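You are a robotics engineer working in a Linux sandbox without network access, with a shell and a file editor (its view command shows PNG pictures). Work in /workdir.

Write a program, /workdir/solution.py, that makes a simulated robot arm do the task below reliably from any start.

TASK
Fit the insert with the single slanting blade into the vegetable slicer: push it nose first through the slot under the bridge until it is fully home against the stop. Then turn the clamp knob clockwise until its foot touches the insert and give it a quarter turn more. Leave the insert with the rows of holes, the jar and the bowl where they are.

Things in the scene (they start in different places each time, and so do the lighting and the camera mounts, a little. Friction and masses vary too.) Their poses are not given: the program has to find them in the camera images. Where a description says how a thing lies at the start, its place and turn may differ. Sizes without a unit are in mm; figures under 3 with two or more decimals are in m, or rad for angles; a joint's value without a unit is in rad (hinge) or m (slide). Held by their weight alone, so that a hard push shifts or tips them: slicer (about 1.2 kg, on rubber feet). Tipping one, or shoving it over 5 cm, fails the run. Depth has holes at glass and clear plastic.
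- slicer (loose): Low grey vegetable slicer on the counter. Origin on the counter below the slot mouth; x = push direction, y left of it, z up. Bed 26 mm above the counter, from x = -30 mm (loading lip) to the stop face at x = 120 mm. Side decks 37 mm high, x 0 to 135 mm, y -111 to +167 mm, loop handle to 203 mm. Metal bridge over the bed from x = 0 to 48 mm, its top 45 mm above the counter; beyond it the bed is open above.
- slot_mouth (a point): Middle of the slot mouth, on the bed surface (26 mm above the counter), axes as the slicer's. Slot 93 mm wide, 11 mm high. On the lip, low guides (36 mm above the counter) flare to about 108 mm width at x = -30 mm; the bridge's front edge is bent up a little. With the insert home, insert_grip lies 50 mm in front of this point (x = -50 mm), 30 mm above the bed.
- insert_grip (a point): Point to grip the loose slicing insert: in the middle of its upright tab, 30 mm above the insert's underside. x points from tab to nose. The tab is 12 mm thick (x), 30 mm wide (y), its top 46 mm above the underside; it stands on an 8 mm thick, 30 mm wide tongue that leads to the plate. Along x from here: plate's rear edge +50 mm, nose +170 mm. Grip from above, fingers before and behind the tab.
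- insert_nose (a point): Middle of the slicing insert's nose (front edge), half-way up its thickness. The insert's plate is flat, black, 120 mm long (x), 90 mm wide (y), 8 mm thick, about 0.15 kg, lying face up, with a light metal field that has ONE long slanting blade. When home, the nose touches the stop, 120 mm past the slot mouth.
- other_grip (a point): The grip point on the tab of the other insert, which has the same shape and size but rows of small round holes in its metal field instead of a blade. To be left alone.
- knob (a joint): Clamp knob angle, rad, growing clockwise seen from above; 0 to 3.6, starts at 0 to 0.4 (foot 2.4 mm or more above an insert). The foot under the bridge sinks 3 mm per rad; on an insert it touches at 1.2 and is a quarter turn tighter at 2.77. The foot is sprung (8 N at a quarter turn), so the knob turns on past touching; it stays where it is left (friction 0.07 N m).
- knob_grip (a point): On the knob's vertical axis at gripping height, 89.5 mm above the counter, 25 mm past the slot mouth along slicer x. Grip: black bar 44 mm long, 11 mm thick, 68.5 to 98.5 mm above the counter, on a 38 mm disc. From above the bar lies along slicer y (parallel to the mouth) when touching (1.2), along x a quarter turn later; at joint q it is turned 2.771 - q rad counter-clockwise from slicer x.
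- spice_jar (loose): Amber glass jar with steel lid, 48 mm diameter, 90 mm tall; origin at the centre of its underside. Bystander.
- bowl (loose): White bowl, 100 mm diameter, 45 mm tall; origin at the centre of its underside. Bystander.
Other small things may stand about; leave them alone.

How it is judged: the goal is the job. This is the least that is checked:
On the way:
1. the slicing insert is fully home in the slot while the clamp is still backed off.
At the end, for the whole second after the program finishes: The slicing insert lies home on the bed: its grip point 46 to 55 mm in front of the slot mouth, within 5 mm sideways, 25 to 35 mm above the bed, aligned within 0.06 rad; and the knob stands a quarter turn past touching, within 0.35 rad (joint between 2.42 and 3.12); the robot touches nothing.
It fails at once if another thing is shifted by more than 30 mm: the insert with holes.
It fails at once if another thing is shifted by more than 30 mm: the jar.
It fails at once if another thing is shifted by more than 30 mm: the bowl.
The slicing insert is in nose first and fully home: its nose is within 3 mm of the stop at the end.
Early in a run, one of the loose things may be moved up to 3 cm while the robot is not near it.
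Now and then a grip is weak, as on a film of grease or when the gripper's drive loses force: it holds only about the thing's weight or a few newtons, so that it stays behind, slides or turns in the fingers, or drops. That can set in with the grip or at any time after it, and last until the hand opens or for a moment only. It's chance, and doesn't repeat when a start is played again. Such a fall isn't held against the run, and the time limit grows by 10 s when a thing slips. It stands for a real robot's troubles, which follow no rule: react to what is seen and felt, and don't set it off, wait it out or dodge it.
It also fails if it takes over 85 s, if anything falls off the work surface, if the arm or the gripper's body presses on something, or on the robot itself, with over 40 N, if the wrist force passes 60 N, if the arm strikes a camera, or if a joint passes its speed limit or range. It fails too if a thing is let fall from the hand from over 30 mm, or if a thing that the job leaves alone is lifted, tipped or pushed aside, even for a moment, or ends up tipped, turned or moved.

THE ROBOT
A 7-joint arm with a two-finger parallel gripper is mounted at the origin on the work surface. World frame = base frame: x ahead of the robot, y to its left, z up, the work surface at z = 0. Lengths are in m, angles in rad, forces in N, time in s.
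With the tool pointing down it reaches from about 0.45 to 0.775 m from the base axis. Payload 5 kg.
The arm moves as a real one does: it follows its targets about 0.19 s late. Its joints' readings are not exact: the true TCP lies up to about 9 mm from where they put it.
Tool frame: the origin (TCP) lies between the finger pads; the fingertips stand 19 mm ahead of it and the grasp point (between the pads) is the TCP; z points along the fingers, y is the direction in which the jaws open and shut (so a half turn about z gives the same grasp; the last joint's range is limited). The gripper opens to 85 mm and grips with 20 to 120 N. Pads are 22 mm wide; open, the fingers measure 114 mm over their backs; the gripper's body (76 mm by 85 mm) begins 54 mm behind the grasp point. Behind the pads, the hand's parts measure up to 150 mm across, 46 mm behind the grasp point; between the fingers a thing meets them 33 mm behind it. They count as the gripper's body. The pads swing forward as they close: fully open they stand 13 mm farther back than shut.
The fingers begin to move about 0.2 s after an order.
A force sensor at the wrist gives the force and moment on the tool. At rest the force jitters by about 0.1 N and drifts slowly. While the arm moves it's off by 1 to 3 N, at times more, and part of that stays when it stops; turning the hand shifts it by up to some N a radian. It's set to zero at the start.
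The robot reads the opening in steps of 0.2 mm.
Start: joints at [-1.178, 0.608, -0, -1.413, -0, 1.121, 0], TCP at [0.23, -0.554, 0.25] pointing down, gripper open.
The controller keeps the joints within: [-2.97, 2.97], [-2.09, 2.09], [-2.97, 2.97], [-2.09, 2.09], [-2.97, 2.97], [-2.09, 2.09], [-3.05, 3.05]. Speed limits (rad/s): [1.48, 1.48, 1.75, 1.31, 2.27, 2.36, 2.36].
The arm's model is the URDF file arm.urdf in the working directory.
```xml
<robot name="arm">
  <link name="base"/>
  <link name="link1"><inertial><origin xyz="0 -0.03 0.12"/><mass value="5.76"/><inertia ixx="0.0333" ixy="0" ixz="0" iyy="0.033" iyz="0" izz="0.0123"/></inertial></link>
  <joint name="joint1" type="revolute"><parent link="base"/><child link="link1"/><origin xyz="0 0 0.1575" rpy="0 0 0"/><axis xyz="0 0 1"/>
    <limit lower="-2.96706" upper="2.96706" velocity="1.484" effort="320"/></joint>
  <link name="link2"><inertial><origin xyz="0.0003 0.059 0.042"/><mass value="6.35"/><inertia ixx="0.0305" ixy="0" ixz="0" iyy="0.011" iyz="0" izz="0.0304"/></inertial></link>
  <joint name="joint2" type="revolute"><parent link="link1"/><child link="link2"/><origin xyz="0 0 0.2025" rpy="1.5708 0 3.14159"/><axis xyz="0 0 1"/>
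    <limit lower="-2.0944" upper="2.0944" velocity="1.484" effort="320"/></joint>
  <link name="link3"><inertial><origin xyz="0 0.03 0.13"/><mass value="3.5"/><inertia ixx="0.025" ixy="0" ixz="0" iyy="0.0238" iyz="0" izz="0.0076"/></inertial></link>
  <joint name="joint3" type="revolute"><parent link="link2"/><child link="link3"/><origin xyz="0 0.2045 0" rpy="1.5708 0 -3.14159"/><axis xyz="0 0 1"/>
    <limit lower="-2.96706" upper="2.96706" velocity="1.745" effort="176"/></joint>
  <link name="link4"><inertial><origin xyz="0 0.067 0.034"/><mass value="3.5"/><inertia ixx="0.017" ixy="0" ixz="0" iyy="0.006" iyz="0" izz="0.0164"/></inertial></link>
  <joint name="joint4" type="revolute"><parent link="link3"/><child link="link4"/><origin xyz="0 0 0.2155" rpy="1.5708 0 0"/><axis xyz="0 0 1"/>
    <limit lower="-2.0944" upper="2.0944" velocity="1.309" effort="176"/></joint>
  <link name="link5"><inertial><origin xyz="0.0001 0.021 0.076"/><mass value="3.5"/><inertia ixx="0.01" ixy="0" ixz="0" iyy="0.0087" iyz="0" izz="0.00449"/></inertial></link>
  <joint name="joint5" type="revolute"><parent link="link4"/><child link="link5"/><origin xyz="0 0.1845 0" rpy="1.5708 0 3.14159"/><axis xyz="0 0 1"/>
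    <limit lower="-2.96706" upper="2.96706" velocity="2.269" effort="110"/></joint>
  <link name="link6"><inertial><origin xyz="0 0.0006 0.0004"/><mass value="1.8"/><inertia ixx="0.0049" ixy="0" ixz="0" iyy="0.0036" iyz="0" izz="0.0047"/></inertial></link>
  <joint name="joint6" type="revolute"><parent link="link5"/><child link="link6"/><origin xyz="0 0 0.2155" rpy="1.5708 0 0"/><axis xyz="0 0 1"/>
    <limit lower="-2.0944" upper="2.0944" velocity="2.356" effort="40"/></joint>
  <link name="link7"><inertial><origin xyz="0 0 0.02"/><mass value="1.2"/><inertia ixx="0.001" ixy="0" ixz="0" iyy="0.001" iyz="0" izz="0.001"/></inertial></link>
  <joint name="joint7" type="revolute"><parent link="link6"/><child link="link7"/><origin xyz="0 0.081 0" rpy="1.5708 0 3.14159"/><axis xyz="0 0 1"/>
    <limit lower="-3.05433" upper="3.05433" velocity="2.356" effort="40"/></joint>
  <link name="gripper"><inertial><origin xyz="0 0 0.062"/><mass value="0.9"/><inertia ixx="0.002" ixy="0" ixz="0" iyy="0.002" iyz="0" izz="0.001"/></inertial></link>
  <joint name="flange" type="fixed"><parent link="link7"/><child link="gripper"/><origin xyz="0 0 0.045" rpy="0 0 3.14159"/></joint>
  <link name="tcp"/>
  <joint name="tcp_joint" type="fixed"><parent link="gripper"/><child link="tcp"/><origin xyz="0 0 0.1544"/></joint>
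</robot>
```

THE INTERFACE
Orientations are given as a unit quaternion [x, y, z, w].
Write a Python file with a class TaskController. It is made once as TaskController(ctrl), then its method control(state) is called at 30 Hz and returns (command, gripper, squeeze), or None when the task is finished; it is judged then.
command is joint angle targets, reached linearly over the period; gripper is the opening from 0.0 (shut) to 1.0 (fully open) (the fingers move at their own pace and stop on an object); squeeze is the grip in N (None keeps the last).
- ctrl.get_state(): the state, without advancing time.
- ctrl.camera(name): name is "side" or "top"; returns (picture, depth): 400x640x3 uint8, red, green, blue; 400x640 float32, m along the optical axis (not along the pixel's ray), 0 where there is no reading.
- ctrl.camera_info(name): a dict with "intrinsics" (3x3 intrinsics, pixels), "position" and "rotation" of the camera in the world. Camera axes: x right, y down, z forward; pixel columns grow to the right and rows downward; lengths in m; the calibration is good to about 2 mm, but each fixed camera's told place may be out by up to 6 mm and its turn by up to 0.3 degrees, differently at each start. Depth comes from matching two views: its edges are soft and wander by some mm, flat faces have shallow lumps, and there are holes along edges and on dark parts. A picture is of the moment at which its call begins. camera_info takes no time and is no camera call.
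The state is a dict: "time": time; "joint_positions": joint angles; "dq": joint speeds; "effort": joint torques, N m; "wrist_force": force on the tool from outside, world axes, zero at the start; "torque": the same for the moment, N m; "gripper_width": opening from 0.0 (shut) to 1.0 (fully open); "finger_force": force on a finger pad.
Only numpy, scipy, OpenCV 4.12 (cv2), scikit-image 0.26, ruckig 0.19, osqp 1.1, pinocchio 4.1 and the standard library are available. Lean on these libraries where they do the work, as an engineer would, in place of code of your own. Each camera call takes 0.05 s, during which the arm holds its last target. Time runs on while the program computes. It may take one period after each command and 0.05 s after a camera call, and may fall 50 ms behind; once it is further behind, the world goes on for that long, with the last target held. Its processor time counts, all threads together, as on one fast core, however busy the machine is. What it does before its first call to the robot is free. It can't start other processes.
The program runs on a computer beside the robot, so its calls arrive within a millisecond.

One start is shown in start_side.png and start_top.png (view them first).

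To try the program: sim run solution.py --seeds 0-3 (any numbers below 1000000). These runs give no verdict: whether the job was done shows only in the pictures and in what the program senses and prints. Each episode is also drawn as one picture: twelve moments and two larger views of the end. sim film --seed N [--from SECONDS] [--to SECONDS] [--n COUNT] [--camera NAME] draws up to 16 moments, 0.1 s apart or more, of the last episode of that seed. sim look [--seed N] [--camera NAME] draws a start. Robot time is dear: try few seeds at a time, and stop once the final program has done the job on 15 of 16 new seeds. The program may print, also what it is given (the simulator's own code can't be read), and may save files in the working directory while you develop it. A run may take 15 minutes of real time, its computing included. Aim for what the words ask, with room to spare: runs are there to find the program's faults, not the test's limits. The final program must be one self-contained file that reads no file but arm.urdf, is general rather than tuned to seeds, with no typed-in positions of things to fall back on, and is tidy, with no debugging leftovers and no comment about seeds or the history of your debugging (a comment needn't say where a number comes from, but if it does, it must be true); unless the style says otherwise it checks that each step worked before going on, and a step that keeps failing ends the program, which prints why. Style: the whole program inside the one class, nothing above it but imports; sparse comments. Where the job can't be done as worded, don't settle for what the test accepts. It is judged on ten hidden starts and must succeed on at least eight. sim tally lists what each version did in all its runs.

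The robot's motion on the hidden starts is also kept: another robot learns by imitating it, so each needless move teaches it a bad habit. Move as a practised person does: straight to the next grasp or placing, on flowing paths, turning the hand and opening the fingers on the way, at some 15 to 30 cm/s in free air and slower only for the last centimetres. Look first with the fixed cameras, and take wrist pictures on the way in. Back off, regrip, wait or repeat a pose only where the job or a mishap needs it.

View /workdir/start_side.png

View /workdir/start_top.png

```bash
cd /workdir; ls -la; sim --help; nproc; python -V
```

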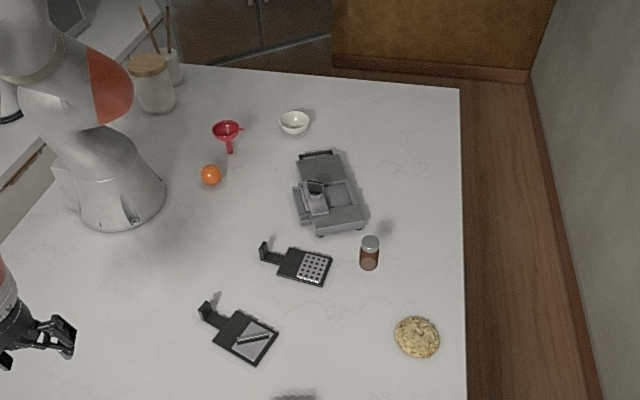

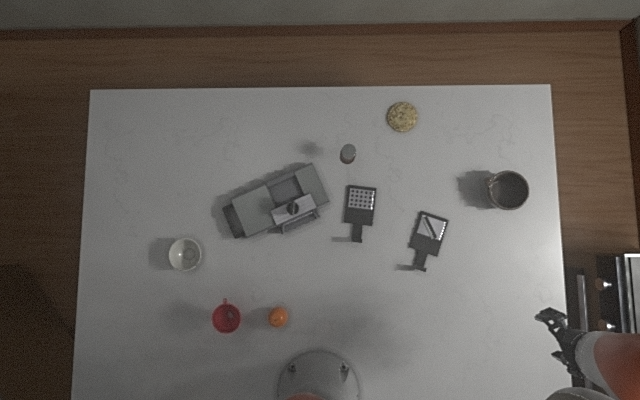

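```text
total 692
drwxr-xr-x  3 agent agent   4096 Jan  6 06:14 .
drwxr-xr-x 23 root  root    4096 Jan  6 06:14 ..
-rw-r--r--  1 agent agent   3293 Jan  1  1970 arm.urdf
drwxr-xr-x  2 agent agent   4096 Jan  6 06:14 pics
-rw-r--r--  1 agent agent 343929 Jan  1  1970 start_side.png
-rw-r--r--  1 agent agent 344999 Jan  1  1970 start_top.png
usage: sim [-h] {run,look,film,tally} ...

positional arguments:
  {run,look,film,tally}

options:
  -h, --help            show this help message and exit
4
Python 3.13.15
```

```bash
cd /workdir; sim run --help; sim look --help; sim film --help; mkdir -p d; cat > probe.py <<'E'
import numpy as np, pickle, time, os
class TaskController:
    def __init__(s, ctrl):
        s.c=ctrl; d={}
        for n in ("side","top"):
            d[n]=dict(info=ctrl.camera_info(n), fr=[ctrl.camera(n) for i in range(4)])
        d['state']=ctrl.get_state()
        k=len(os.listdir('d'))
        pickle.dump(d,open('d/p%d.pkl'%time.time_ns(),'wb'))
        print(d['state'], d['side']['info'], d['top']['info'])
    def control(s, st): return None
E
sim run probe.py --seeds 0-1; ls d pics
```

```text
usage: sim run [-h] [--seeds SEEDS] [--film] program

positional arguments:
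  program

options:
  -h, --help     show this help message and exit
  --seeds SEEDS
  --film
usage: sim look [-h] [--seed SEED] [--camera CAMERA]

options:
  -h, --help       show this help message and exit
  --seed SEED
  --camera CAMERA
usage: sim film [-h] [--seed SEED] [--from START] [--to STOP] [--n N]
                [--camera CAMERA]

options:
  -h, --help       show this help message and exit
  --seed SEED
  --from START
  --to STOP
  --n N
  --camera CAMERA
seed 0: ran (1.7 s)
  peaks (forces smoothed over 0.04 s; joint_speed as a share of its limit): {'wrist_N': 0.06, 'joint_speed': 0.0}
  printed:
    {'time': 0.4, 'joint_positions': array([-1.17799875e+00,  6.07799040e-01, -1.78772212e-07, -1.41320208e+00,
           -2.52982223e-06,  1.12060209e+00,  3.24652249e-07]), 'dq': array([ 0.0009508 ,  0.00066643, -0.00076367,  0.00099186,  0.00017744,
           -0.0009065 , -0.00080942]), 'effort': array([-3.62474567e-02, -5.82381907e+01, -5.49322833e-01,  2.37561701e+01,
           -6.40527448e-01,  4.61308036e-02, -2.07081532e-02]), 'wrist_force': array([0.0899877 , 0.11360035, 0.0484412 ]), 'torque': array([8.68241140e-05, 2.56203789e-03, 8.95897351e-03]), 'finger_force': 0.0, 'gripper_width': 1.0002810304449647} {'intrinsics': array([[457.19982685,   0.        , 319.76172087],
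           [  0.        , 457.19982685, 202.71247517],
           [  0.        ,   0.        ,   1.        ]]), 'position': array([ 0.74403735, -0.77062138,  0.9063566 ]), 'rotation': array([ 0.92346634,  0.10411353, -0.03800253, -0.36732287])} {'intrinsics': array([[385.52547652,   0.        , 313.74064401],
           [  0.        , 385.52547652, 198.65004966],
           [  0.        ,   0.        ,   1.        ]]), 'position': array([ 0.43220839, -0.00821272,  1.21276038]), 'rotation': array([-0.70312444,  0.70821165, -0.04584579,  0.04416389])}
seed 1: ran (1.7 s)
  peaks (forces smoothed over 0.04 s; joint_speed as a share of its limit): {'wrist_N': 0.06, 'joint_speed': 0.0}
  printed:
    {'time': 0.4, 'joint_positions': array([-1.17799824e+00,  6.07799649e-01,  2.60133604e-06, -1.41320047e+00,
           -3.86079694e-07,  1.12060005e+00,  2.68917255e-07]), 'dq': array([-2.01046381e-05,  4.88848696e-04, -1.83187969e-03, -5.73719063e-05,
            7.95925855e-04, -1.40513907e-03, -2.51006014e-05]), 'effort': array([ 1.56162936e-02, -5.82219142e+01, -5.15755613e-01,  2.37518636e+01,
           -6.25880729e-01, -1.50558394e-02, -3.21360171e-02]), 'wrist_force': array([ 0.2359111 ,  0.01805253, -0.11831569]), 'torque': array([-0.00448678, -0.00186903,  0.01009268]), 'finger_force': 0.0, 'gripper_width': 1.0002810304449647} {'intrinsics': array([[457.19982685,   0.        , 319.76172087],
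           [  0.        , 457.19982685, 202.71247517],
           [  0.        ,   0.        ,   1.        ]]), 'position': array([ 0.74360404, -0.75629247,  0.92077495]), 'rotation': array([ 0.92727133,  0.08748841, -0.04469413, -0.3612701 ])} {'intrinsics': array([[385.52547652,   0.        , 313.74064401],
           [  0.        , 385.52547652, 198.65004966],
           [  0.        ,   0.        ,   1.        ]]), 'position': array([0.41470237, 0.00235983, 1.23381978]), 'rotation': array([-0.69828053,  0.71256802, -0.04746828,  0.04896808])}
2 run
d:
p1799216113697940967.pkl
p1799216113941526881.pkl

pics:
```

```bash
cd /workdir; sim run probe.py --seeds 2-11 | grep seed; i=0; for f in $(ls d/p*.pkl); do mv $f d/s$i.pkl; i=$((i+1)); done; ls d pics
cat > v.py <<'E'
import pickle,cv2,numpy as np
from scipy.spatial.transform import Rotation as R
ims=[];ims2=[]
for i in range(12):
    d=pickle.load(open(f'd/s{i}.pkl','rb'))
    ims.append(d['top']['fr'][0][0][:,:,::-1]);ims2.append(d['side']['fr'][0][0][:,:,::-1])
cv2.imwrite('a.png',np.vstack([np.hstack(ims[i:i+3]) for i in range(0,12,3)]))
cv2.imwrite('b.png',np.vstack([np.hstack(ims2[i:i+3]) for i in range(0,12,3)]))
E
python v.py
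```

View /workdir/a.png

View /workdir/b.png

```text
seed 2: ran (1.7 s)
seed 3: ran (1.7 s)
seed 4: ran (1.7 s)
seed 5: ran (1.7 s)
seed 6: ran (1.7 s)
seed 7: ran (1.7 s)
seed 8: ran (1.7 s)
seed 9: ran (1.7 s)
seed 10: ran (1.7 s)
seed 11: ran (1.7 s)
d:
s0.pkl
s1.pkl
s10.pkl
s11.pkl
s2.pkl
s3.pkl
s4.pkl
s5.pkl
s6.pkl
s7.pkl
s8.pkl
s9.pkl

pics:
```

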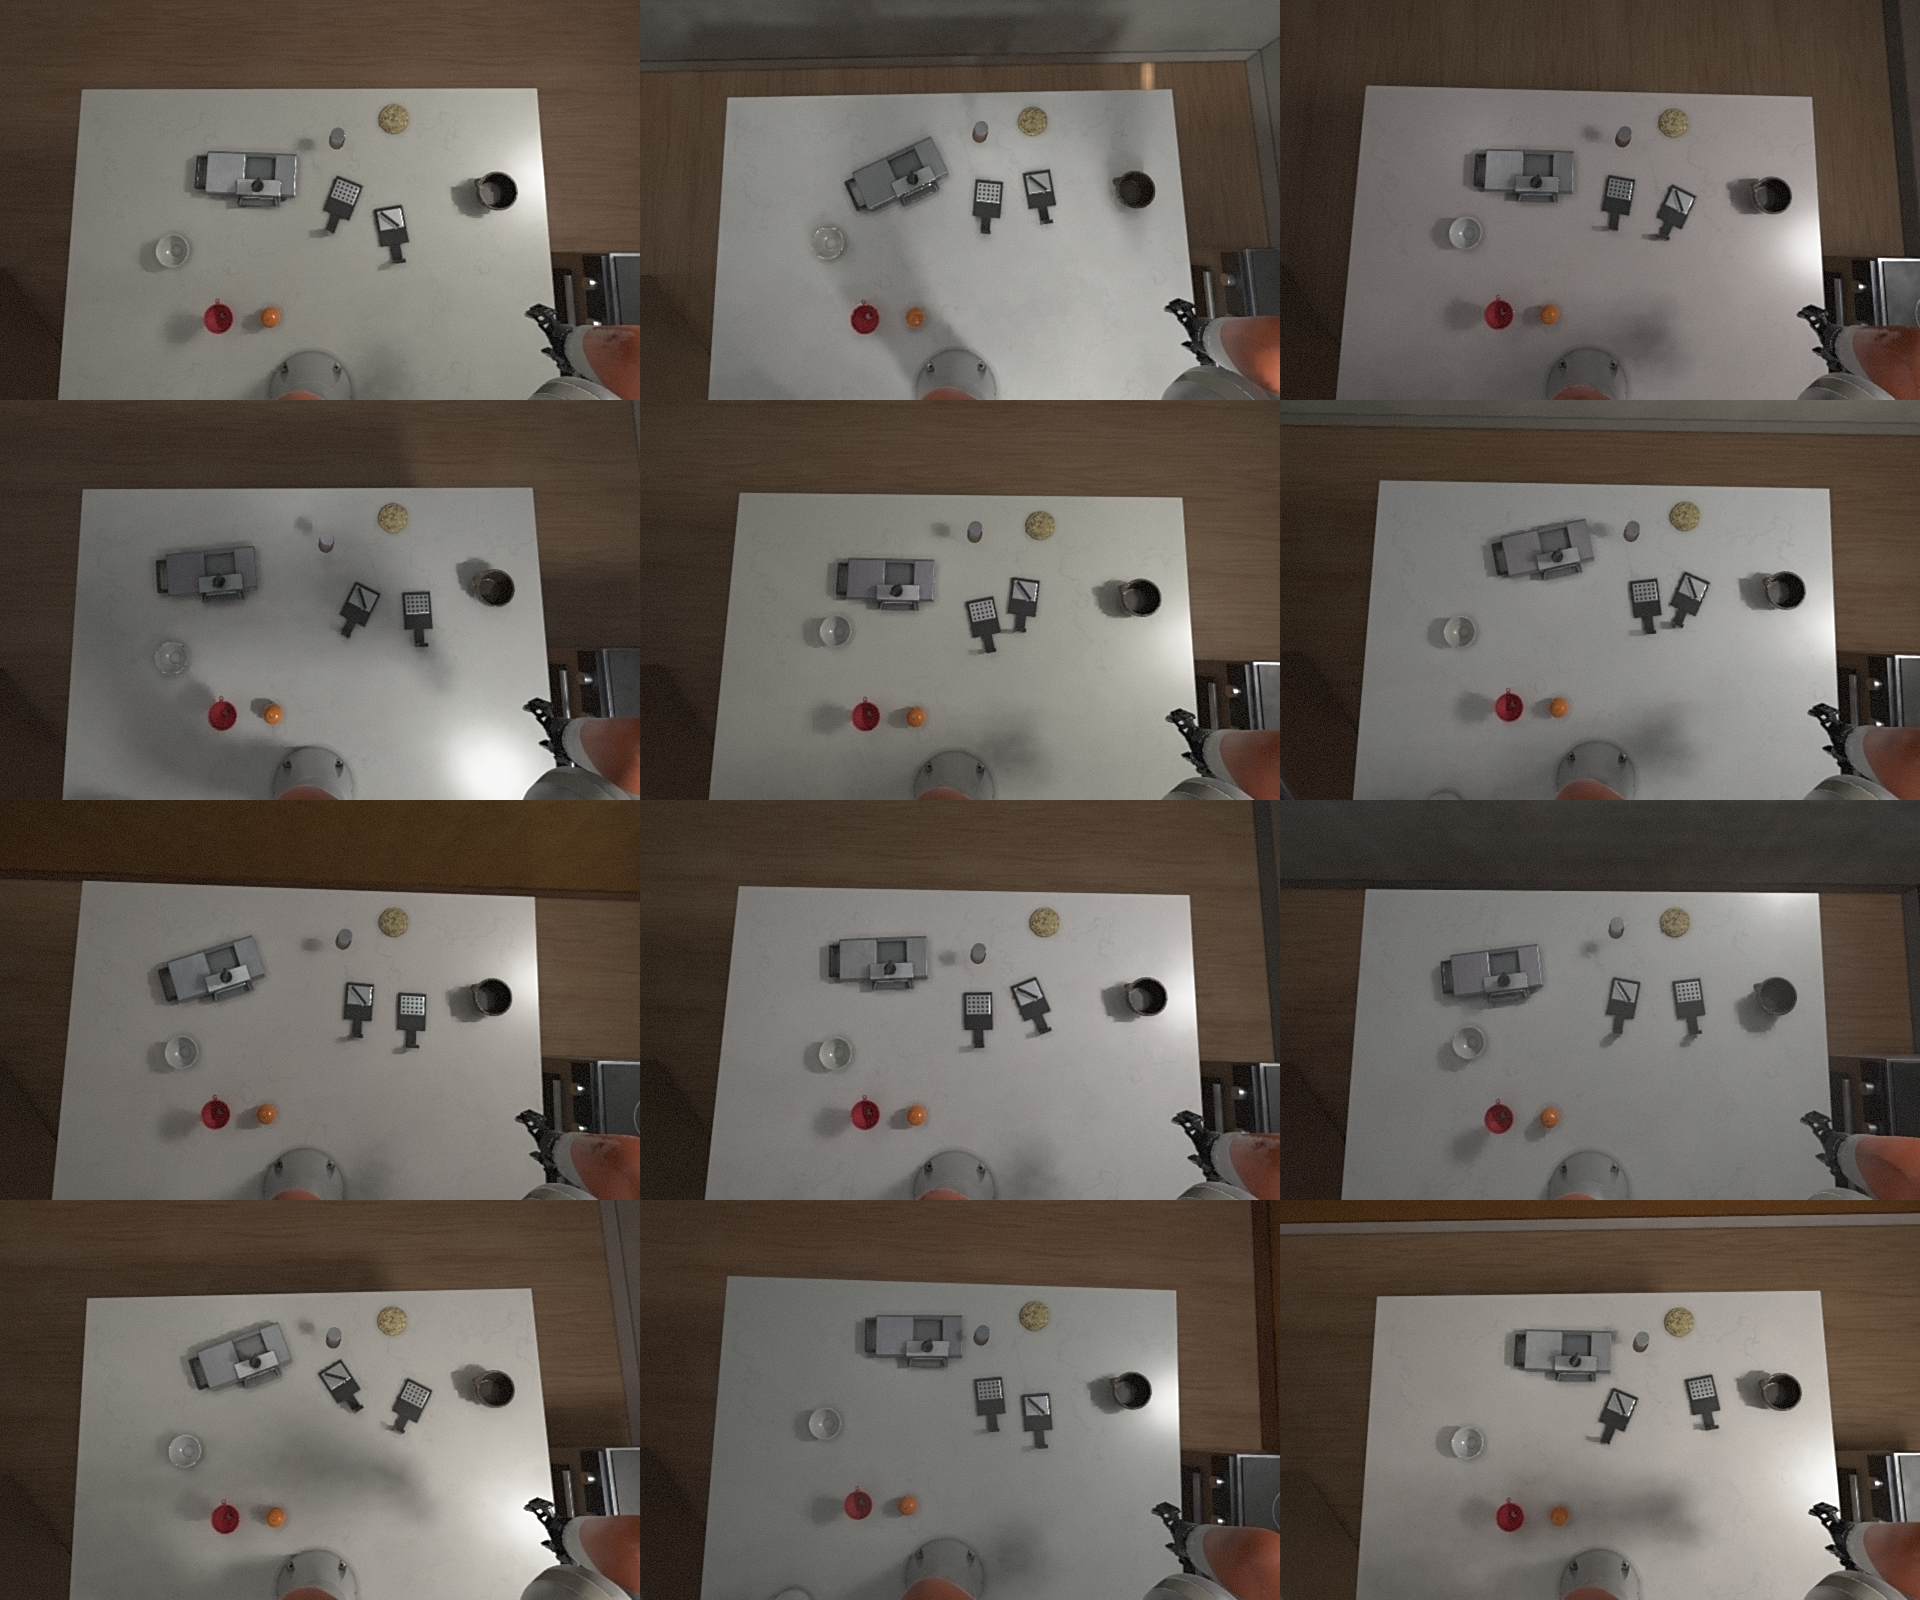

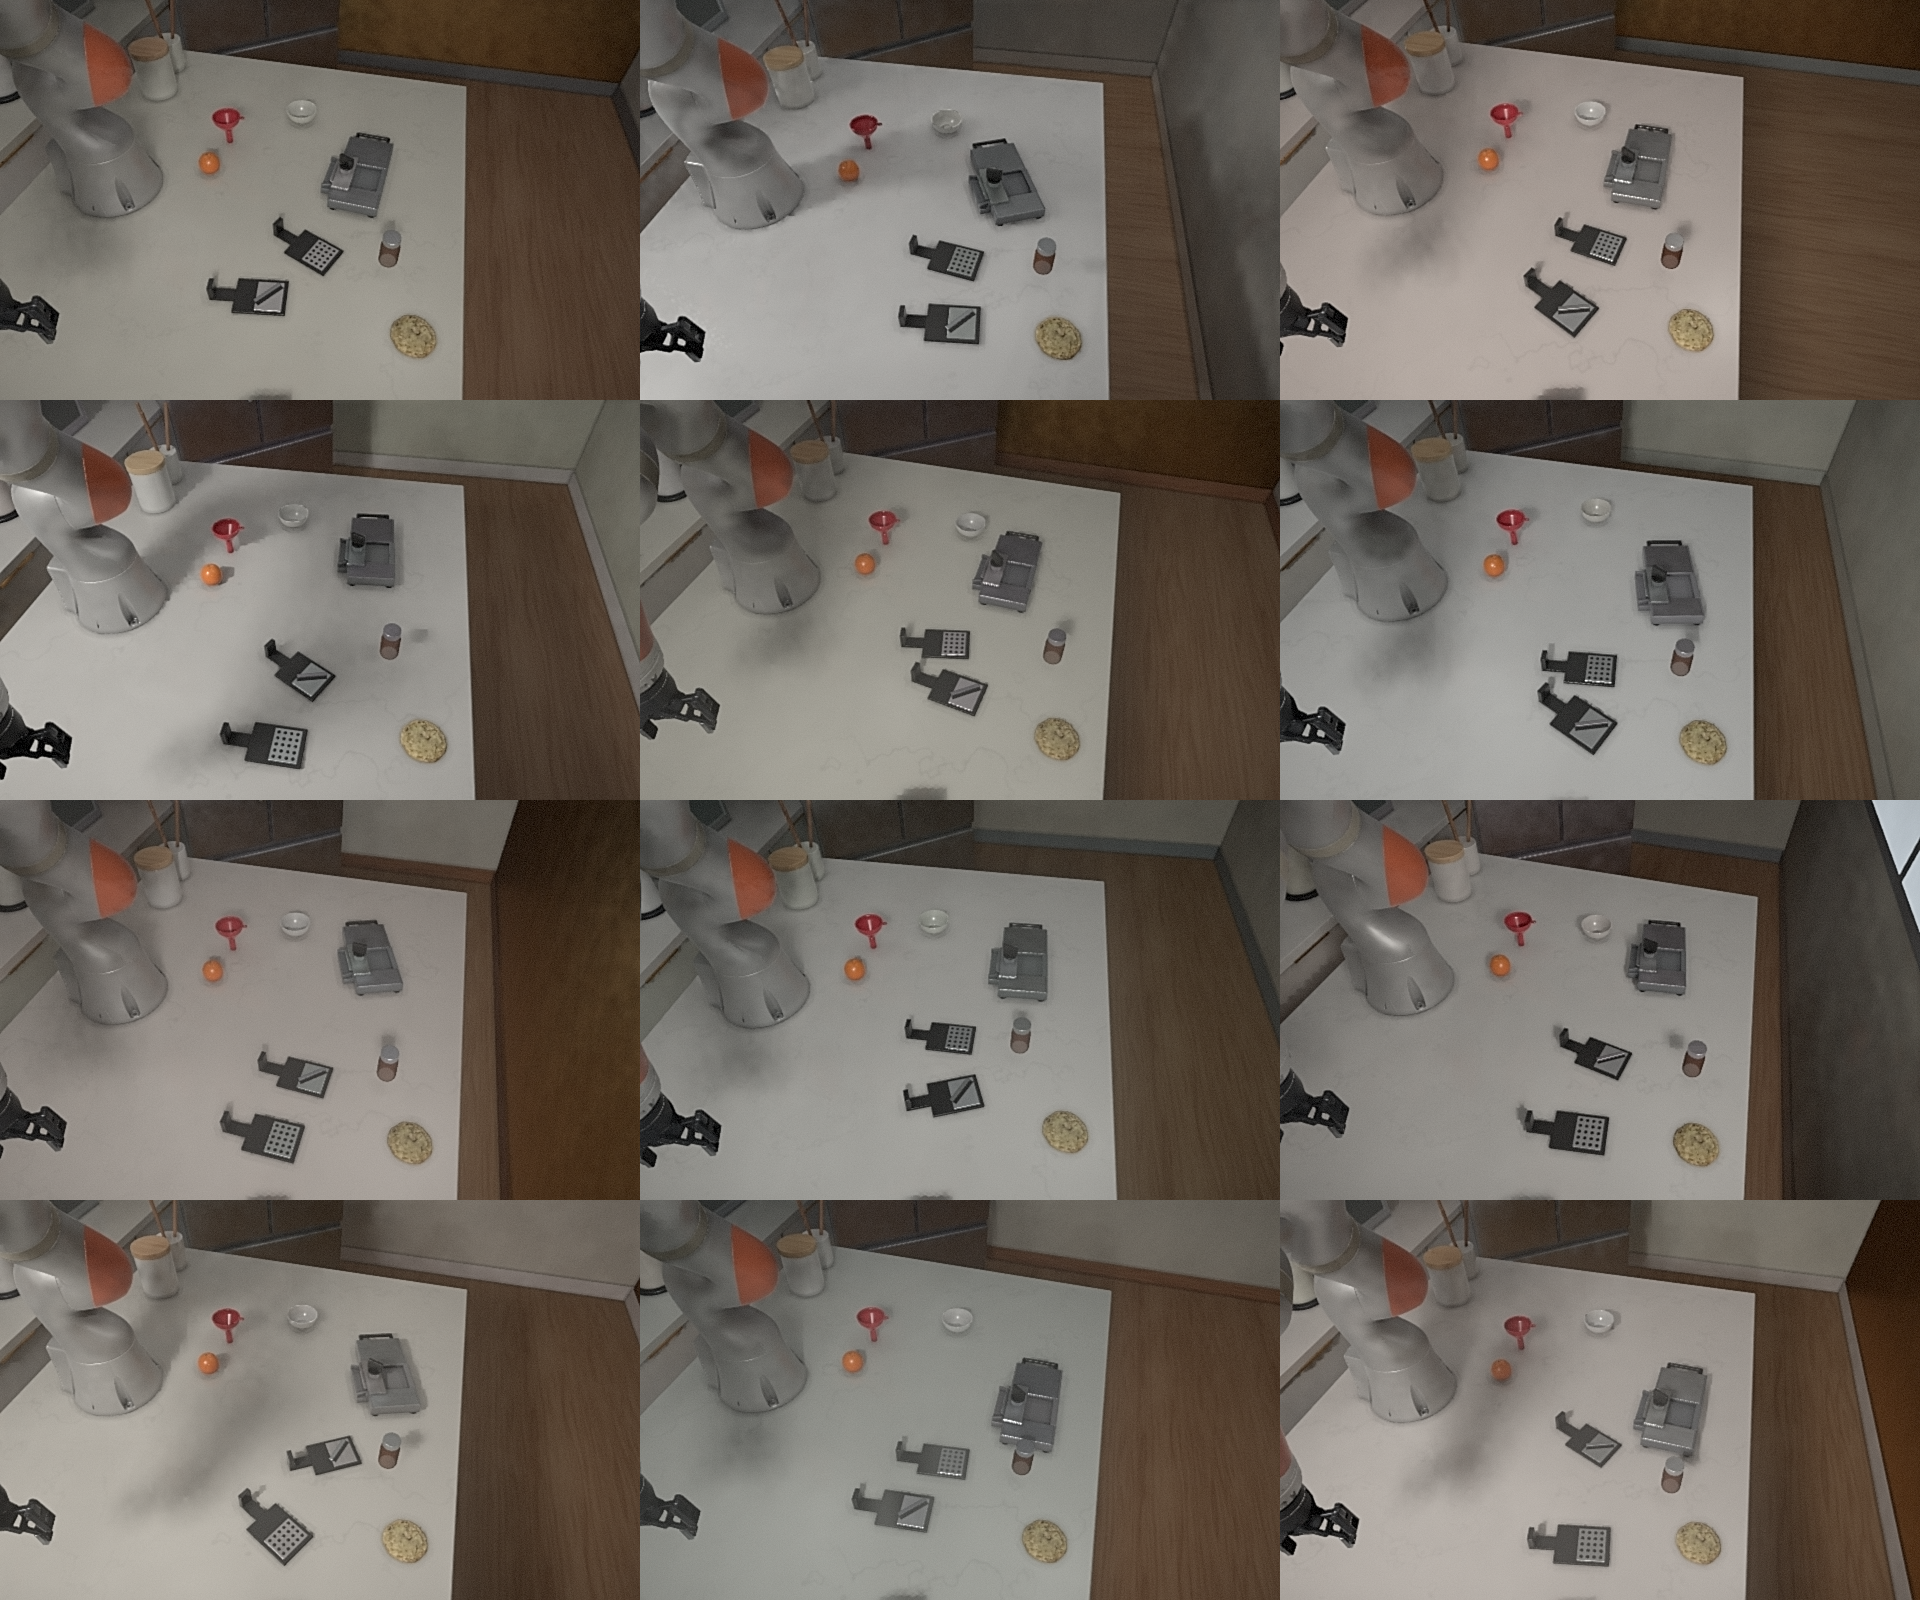

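```bash
cd /workdir; cat > v.py <<'E'
import pickle,cv2,numpy as np,sys
from scipy.spatial.transform import Rotation as R
def cloud(d,n,k=0):
    info=d[n]['info'];K=info['intrinsics'];Rm=R.from_quat(info['rotation']).as_matrix()
    im,z=d[n]['fr'][k]
    v,u=np.mgrid[:400,:640]
    P=np.stack([(u-K[0,2])/K[0,0]*z,(v-K[1,2])/K[1,1]*z,z],-1)@Rm.T+info['position']
    return im,z,P
if __name__=='__main__':
  d=pickle.load(open(f'd/s{sys.argv[1]}.pkl','rb'))
  rows=[]
  for n,(x0,y0) in (('top',(170,130)),('side',(180,130))):
    im,z,P=cloud(d,n)
    h=np.clip((P[...,2]+.01)/.08*255,0,255).astype(np.uint8)
    hc=cv2.applyColorMap(h,cv2.COLORMAP_TURBO);hc[z==0]=0
    H=150 if n=='top' else 200
    rows.append(np.hstack([cv2.resize(a[y0:y0+H,x0:x0+250],None,fx=4,fy=4,interpolation=cv2.INTER_NEAREST if i else cv2.INTER_CUBIC) for i,a in enumerate((im[:,:,::-1],hc))]))
    m=(z>0)&(abs(P[...,2])<.015)&(P[...,0]>.3)&(P[...,0]<.85)&(abs(P[...,1])<.45)
    A=np.c_[P[m][:,:2],np.ones(m.sum())];c=np.linalg.lstsq(A,P[m][:,2],rcond=None)[0];print(n,c,np.std(A@c-P[m][:,2]))
    z2=d[n]['fr'][1][1];print('temporal',np.std((z-z2)[m&(z2>0)]), np.std(im.astype(float)-d[n]['fr'][1][0]))
  cv2.imwrite('a.png',np.vstack(rows))
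E
python v.py 0
```

View /workdir/a.png

```text
top [-0.00014394  0.00053364  0.00527224] 0.003089910306507701
temporal 0.0035056698 4.043651457151916
side [-0.0045048   0.00240748  0.00652725] 0.003120679653147391
temporal 0.003405319 3.8868099231969433
```

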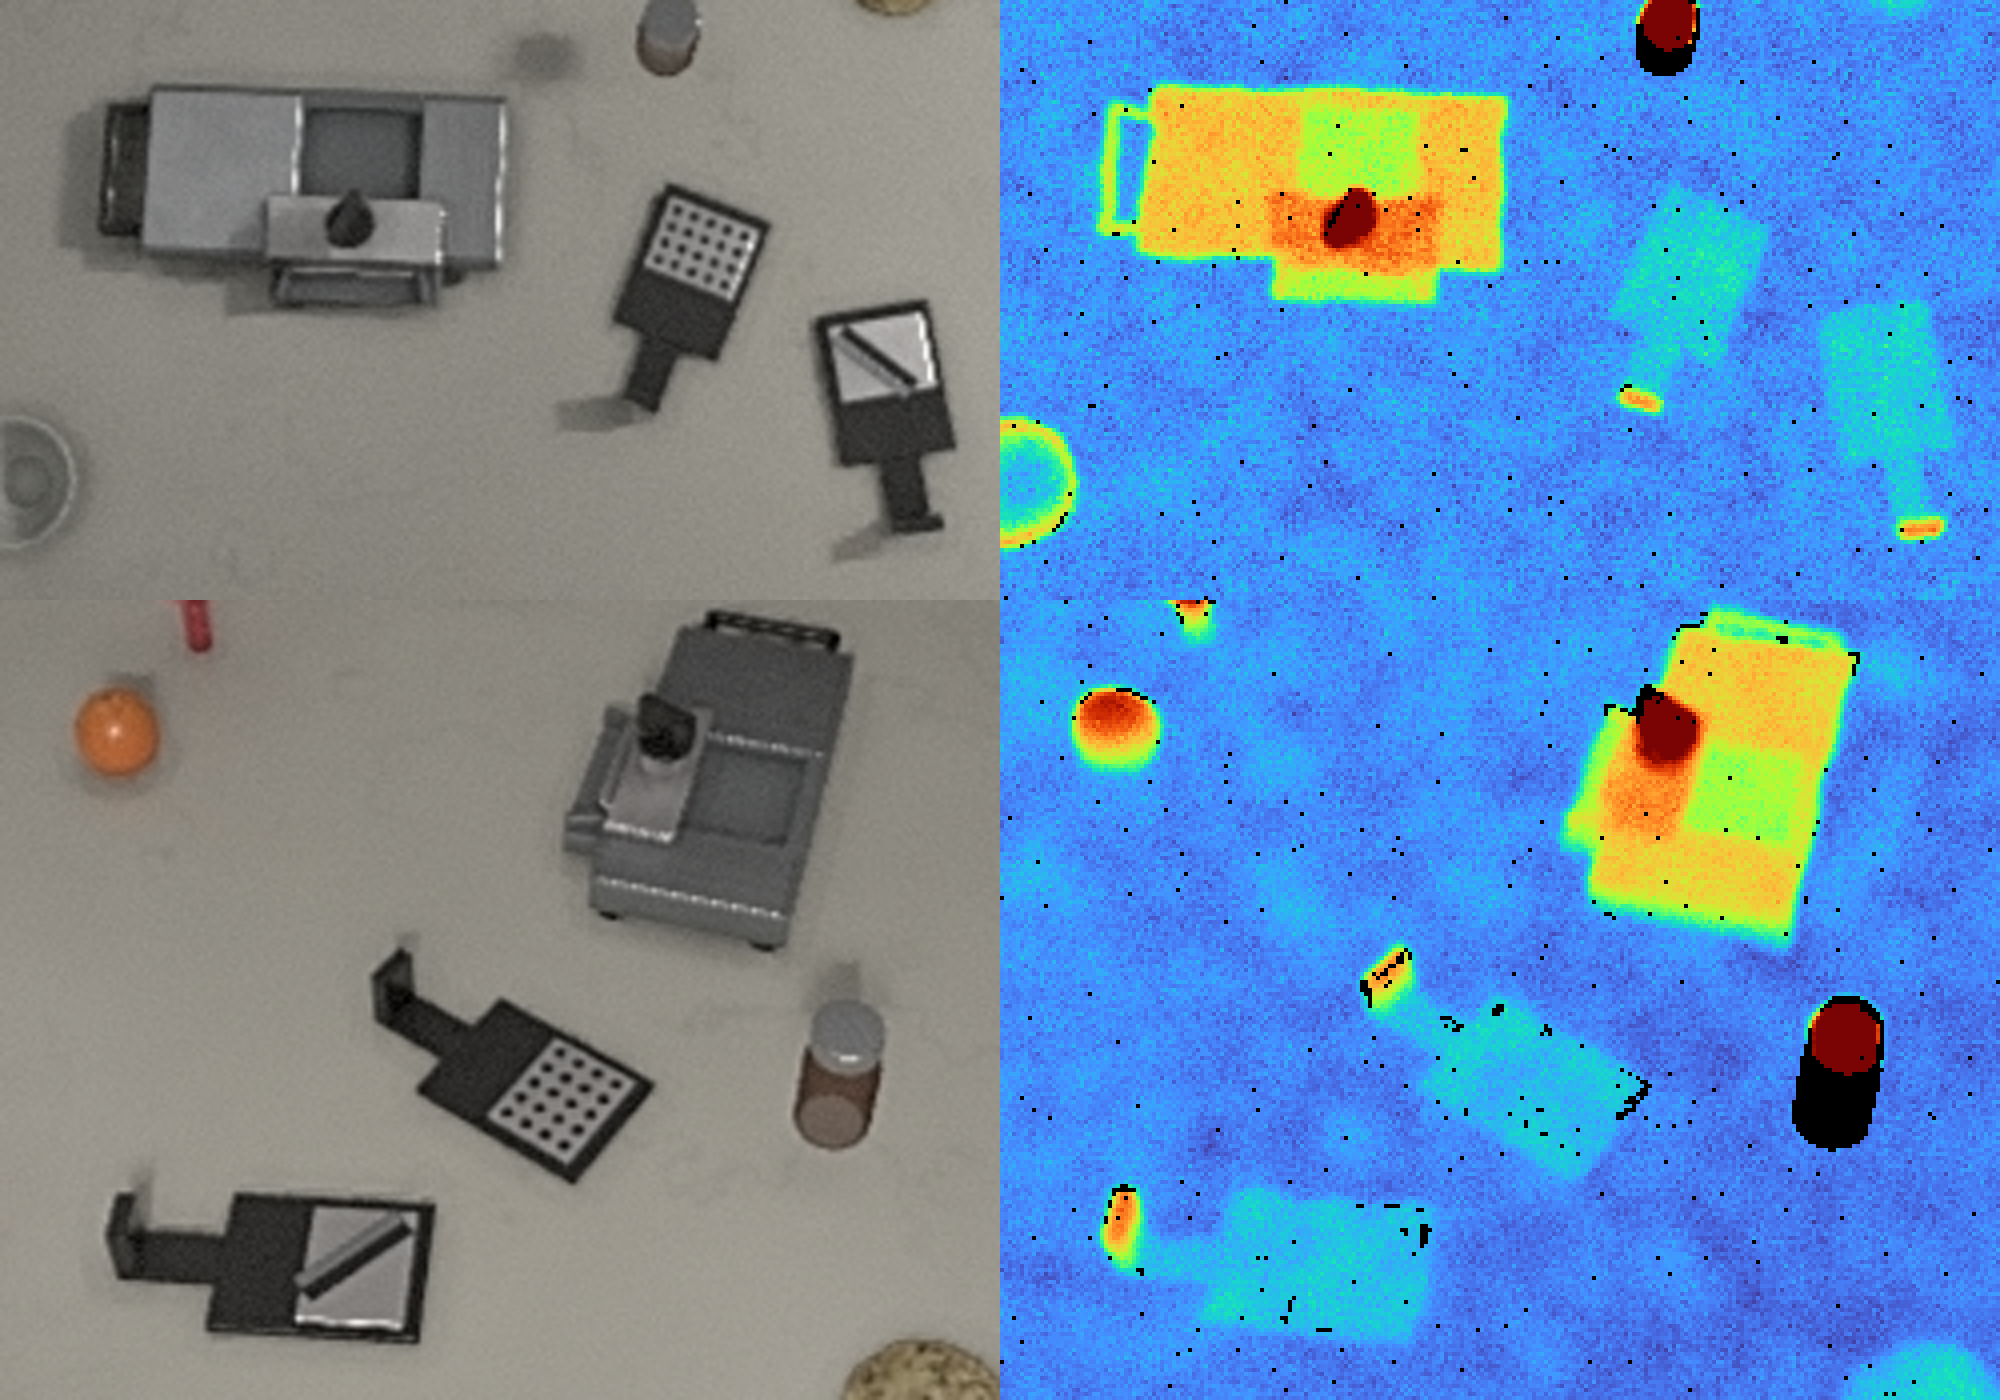

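```bash
cd /workdir; cat > g.py <<'E'
import pickle,cv2,numpy as np,sys
from scipy.spatial.transform import Rotation as R
from scipy.optimize import minimize
from v import cloud
def cam(d,n):
    info=d[n]['info'];K=info['intrinsics'];Rm=R.from_quat(info['rotation']).as_matrix();p=info['position'].copy()
    im,z,P=cloud(d,n)
    m=(z>0)&(abs(P[...,2])<.02)
    for t in (.008,.006,.006):
        A=np.c_[P[m][:,:2],np.ones(m.sum())];c=np.linalg.lstsq(A,P[m][:,2],rcond=None)[0]
        m=(z>0)&(abs(P[...,2]-P[...,:2]@c[:2]-c[2])<t)
    h=P[...,2]-P[...,:2]@c[:2]-c[2]
    return K,Rm,p,P,h,z,c
def rect(im,K,Rm,p,pose,zz,xr,yr,res):
    X,Y=np.meshgrid(np.arange(xr[1],xr[0],-res),np.arange(yr[1],yr[0],-res),indexing='ij')
    c,s=np.cos(pose[2]),np.sin(pose[2])
    W=np.stack([pose[0]+c*X-s*Y,pose[1]+s*X+c*Y,X*0+zz],-1)
    C=(W-p)@Rm;uv=C[...,:2]/C[...,2:]*K[0,0]+K[:2,2]
    return cv2.remap(im,uv[...,0].astype('f'),uv[...,1].astype('f'),cv2.INTER_CUBIC)
if __name__=='__main__':
  out=[];out2=[]
  for i in range(12):
    d=pickle.load(open(f'd/s{i}.pkl','rb'))
    K,Rm,p,P,h,z,c=cam(d,'top')
    m=((h>.031)&(z>0)&(h<.12)).astype(np.uint8);m=cv2.morphologyEx(cv2.morphologyEx(m,cv2.MORPH_CLOSE,np.ones((3,3))),cv2.MORPH_OPEN,np.ones((7,7)))
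    n,l,s,ce=cv2.connectedComponentsWithStats(m);s[0,4]=0;s[ce[:,1]>300,4]=0;k=s[:,4].argmax()
    pts=P[(l==k)&(z>0)&(h>.025)&(h<.042)][:,:2].astype('f');(cx,cy),(w,hh),a=cv2.minAreaRect(pts);a=np.radians(a)
    a=(a+np.pi/4)%(np.pi/2)-np.pi/4
    o=np.array([cx,cy])-np.array([[np.cos(a),-np.sin(a)],[np.sin(a),np.cos(a)]])@[.0675,.028]
    g=o-.185*np.array([np.cos(a),np.sin(a)])
    print(i,o.round(3),round(a,3),'pre r',np.hypot(*g).round(3),'plane',c.round(4),cam(d,'side')[-1].round(4))
    im=np.mean([f[0] for f in d['top']['fr']],0).astype('f')[...,::-1]
    out.append(rect(im*1.5,K,Rm,p,(*o,a),.037+c@[*o,1],(-.06,.16),(-.14,.23),.00075))
    K,Rm,p,P,h,z,c=cam(d,'side')
    im=np.mean([f[0] for f in d['side']['fr']],0).astype('f')[...,::-1]
    out2.append(rect(im*1.5,K,Rm,p,(*o,a),.037+c@[*o,1],(-.06,.16),(-.17,.2),.00075))
  cv2.imwrite('a.png',np.vstack([np.hstack(out[i:i+4]) for i in range(0,12,4)]+[np.hstack(out2[i:i+4]) for i in range(0,12,4)]))
E
python g.py
```

View /workdir/a.png

```text
0 [0.587 0.159] -0.041 pre r 0.436 plane [-0.0003  0.0014  0.005 ] [-0.0049  0.0032  0.0063]
1 [0.607 0.119] 0.42 pre r 0.441 plane [-0.0013  0.0052  0.0002] [-0.0026 -0.0007 -0.0037]
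2 [0.594 0.17 ] 0.003 pre r 0.443 plane [ 0.0031  0.0007 -0.0019] [ 0.0049  0.002  -0.0035]
3 [0.594 0.278] 0.087 pre r 0.486 plane [-0.0002  0.0003 -0.0022] [0.001  0.0029 0.0035]
4 [0.568 0.186] -0.024 pre r 0.428 plane [-0.0017 -0.0003 -0.0026] [-0.0023  0.0029  0.0019]
5 [0.657 0.125] 0.243 pre r 0.484 plane [-0.0005 -0.0035  0.0034] [ 0.0009 -0.0049 -0.0053]
6 [0.605 0.243] 0.309 pre r 0.467 plane [0.0001 0.0002 0.0035] [-0.002  -0.0024 -0.0005]
7 [0.63 0.21] 0.071 pre r 0.487 plane [ 0.0037 -0.001  -0.0007] [-0.0002  0.     -0.0006]
8 [0.603 0.258] 0.137 pre r 0.479 plane [ 0.0008 -0.0043  0.0051] [ 0.0041 -0.0005 -0.    ]
9 [0.673 0.167] 0.326 pre r 0.509 plane [ 0.001  -0.0004  0.0022] [-0.0025  0.0049 -0.    ]
10 [0.682 0.075] 0.025 pre r 0.501 plane [-0.0011  0.0038 -0.003 ] [-0.0024  0.0039  0.0034]
11 [0.66  0.068] 0.019 pre r 0.479 plane [-0.0029 -0.0008  0.0041] [-0.0001  0.0018  0.0017]
[ WARN:0@5.197] global loadsave.cpp:1063 imwrite_ Unsupported depth image for selected encoder is fallbacked to CV_8U.
```

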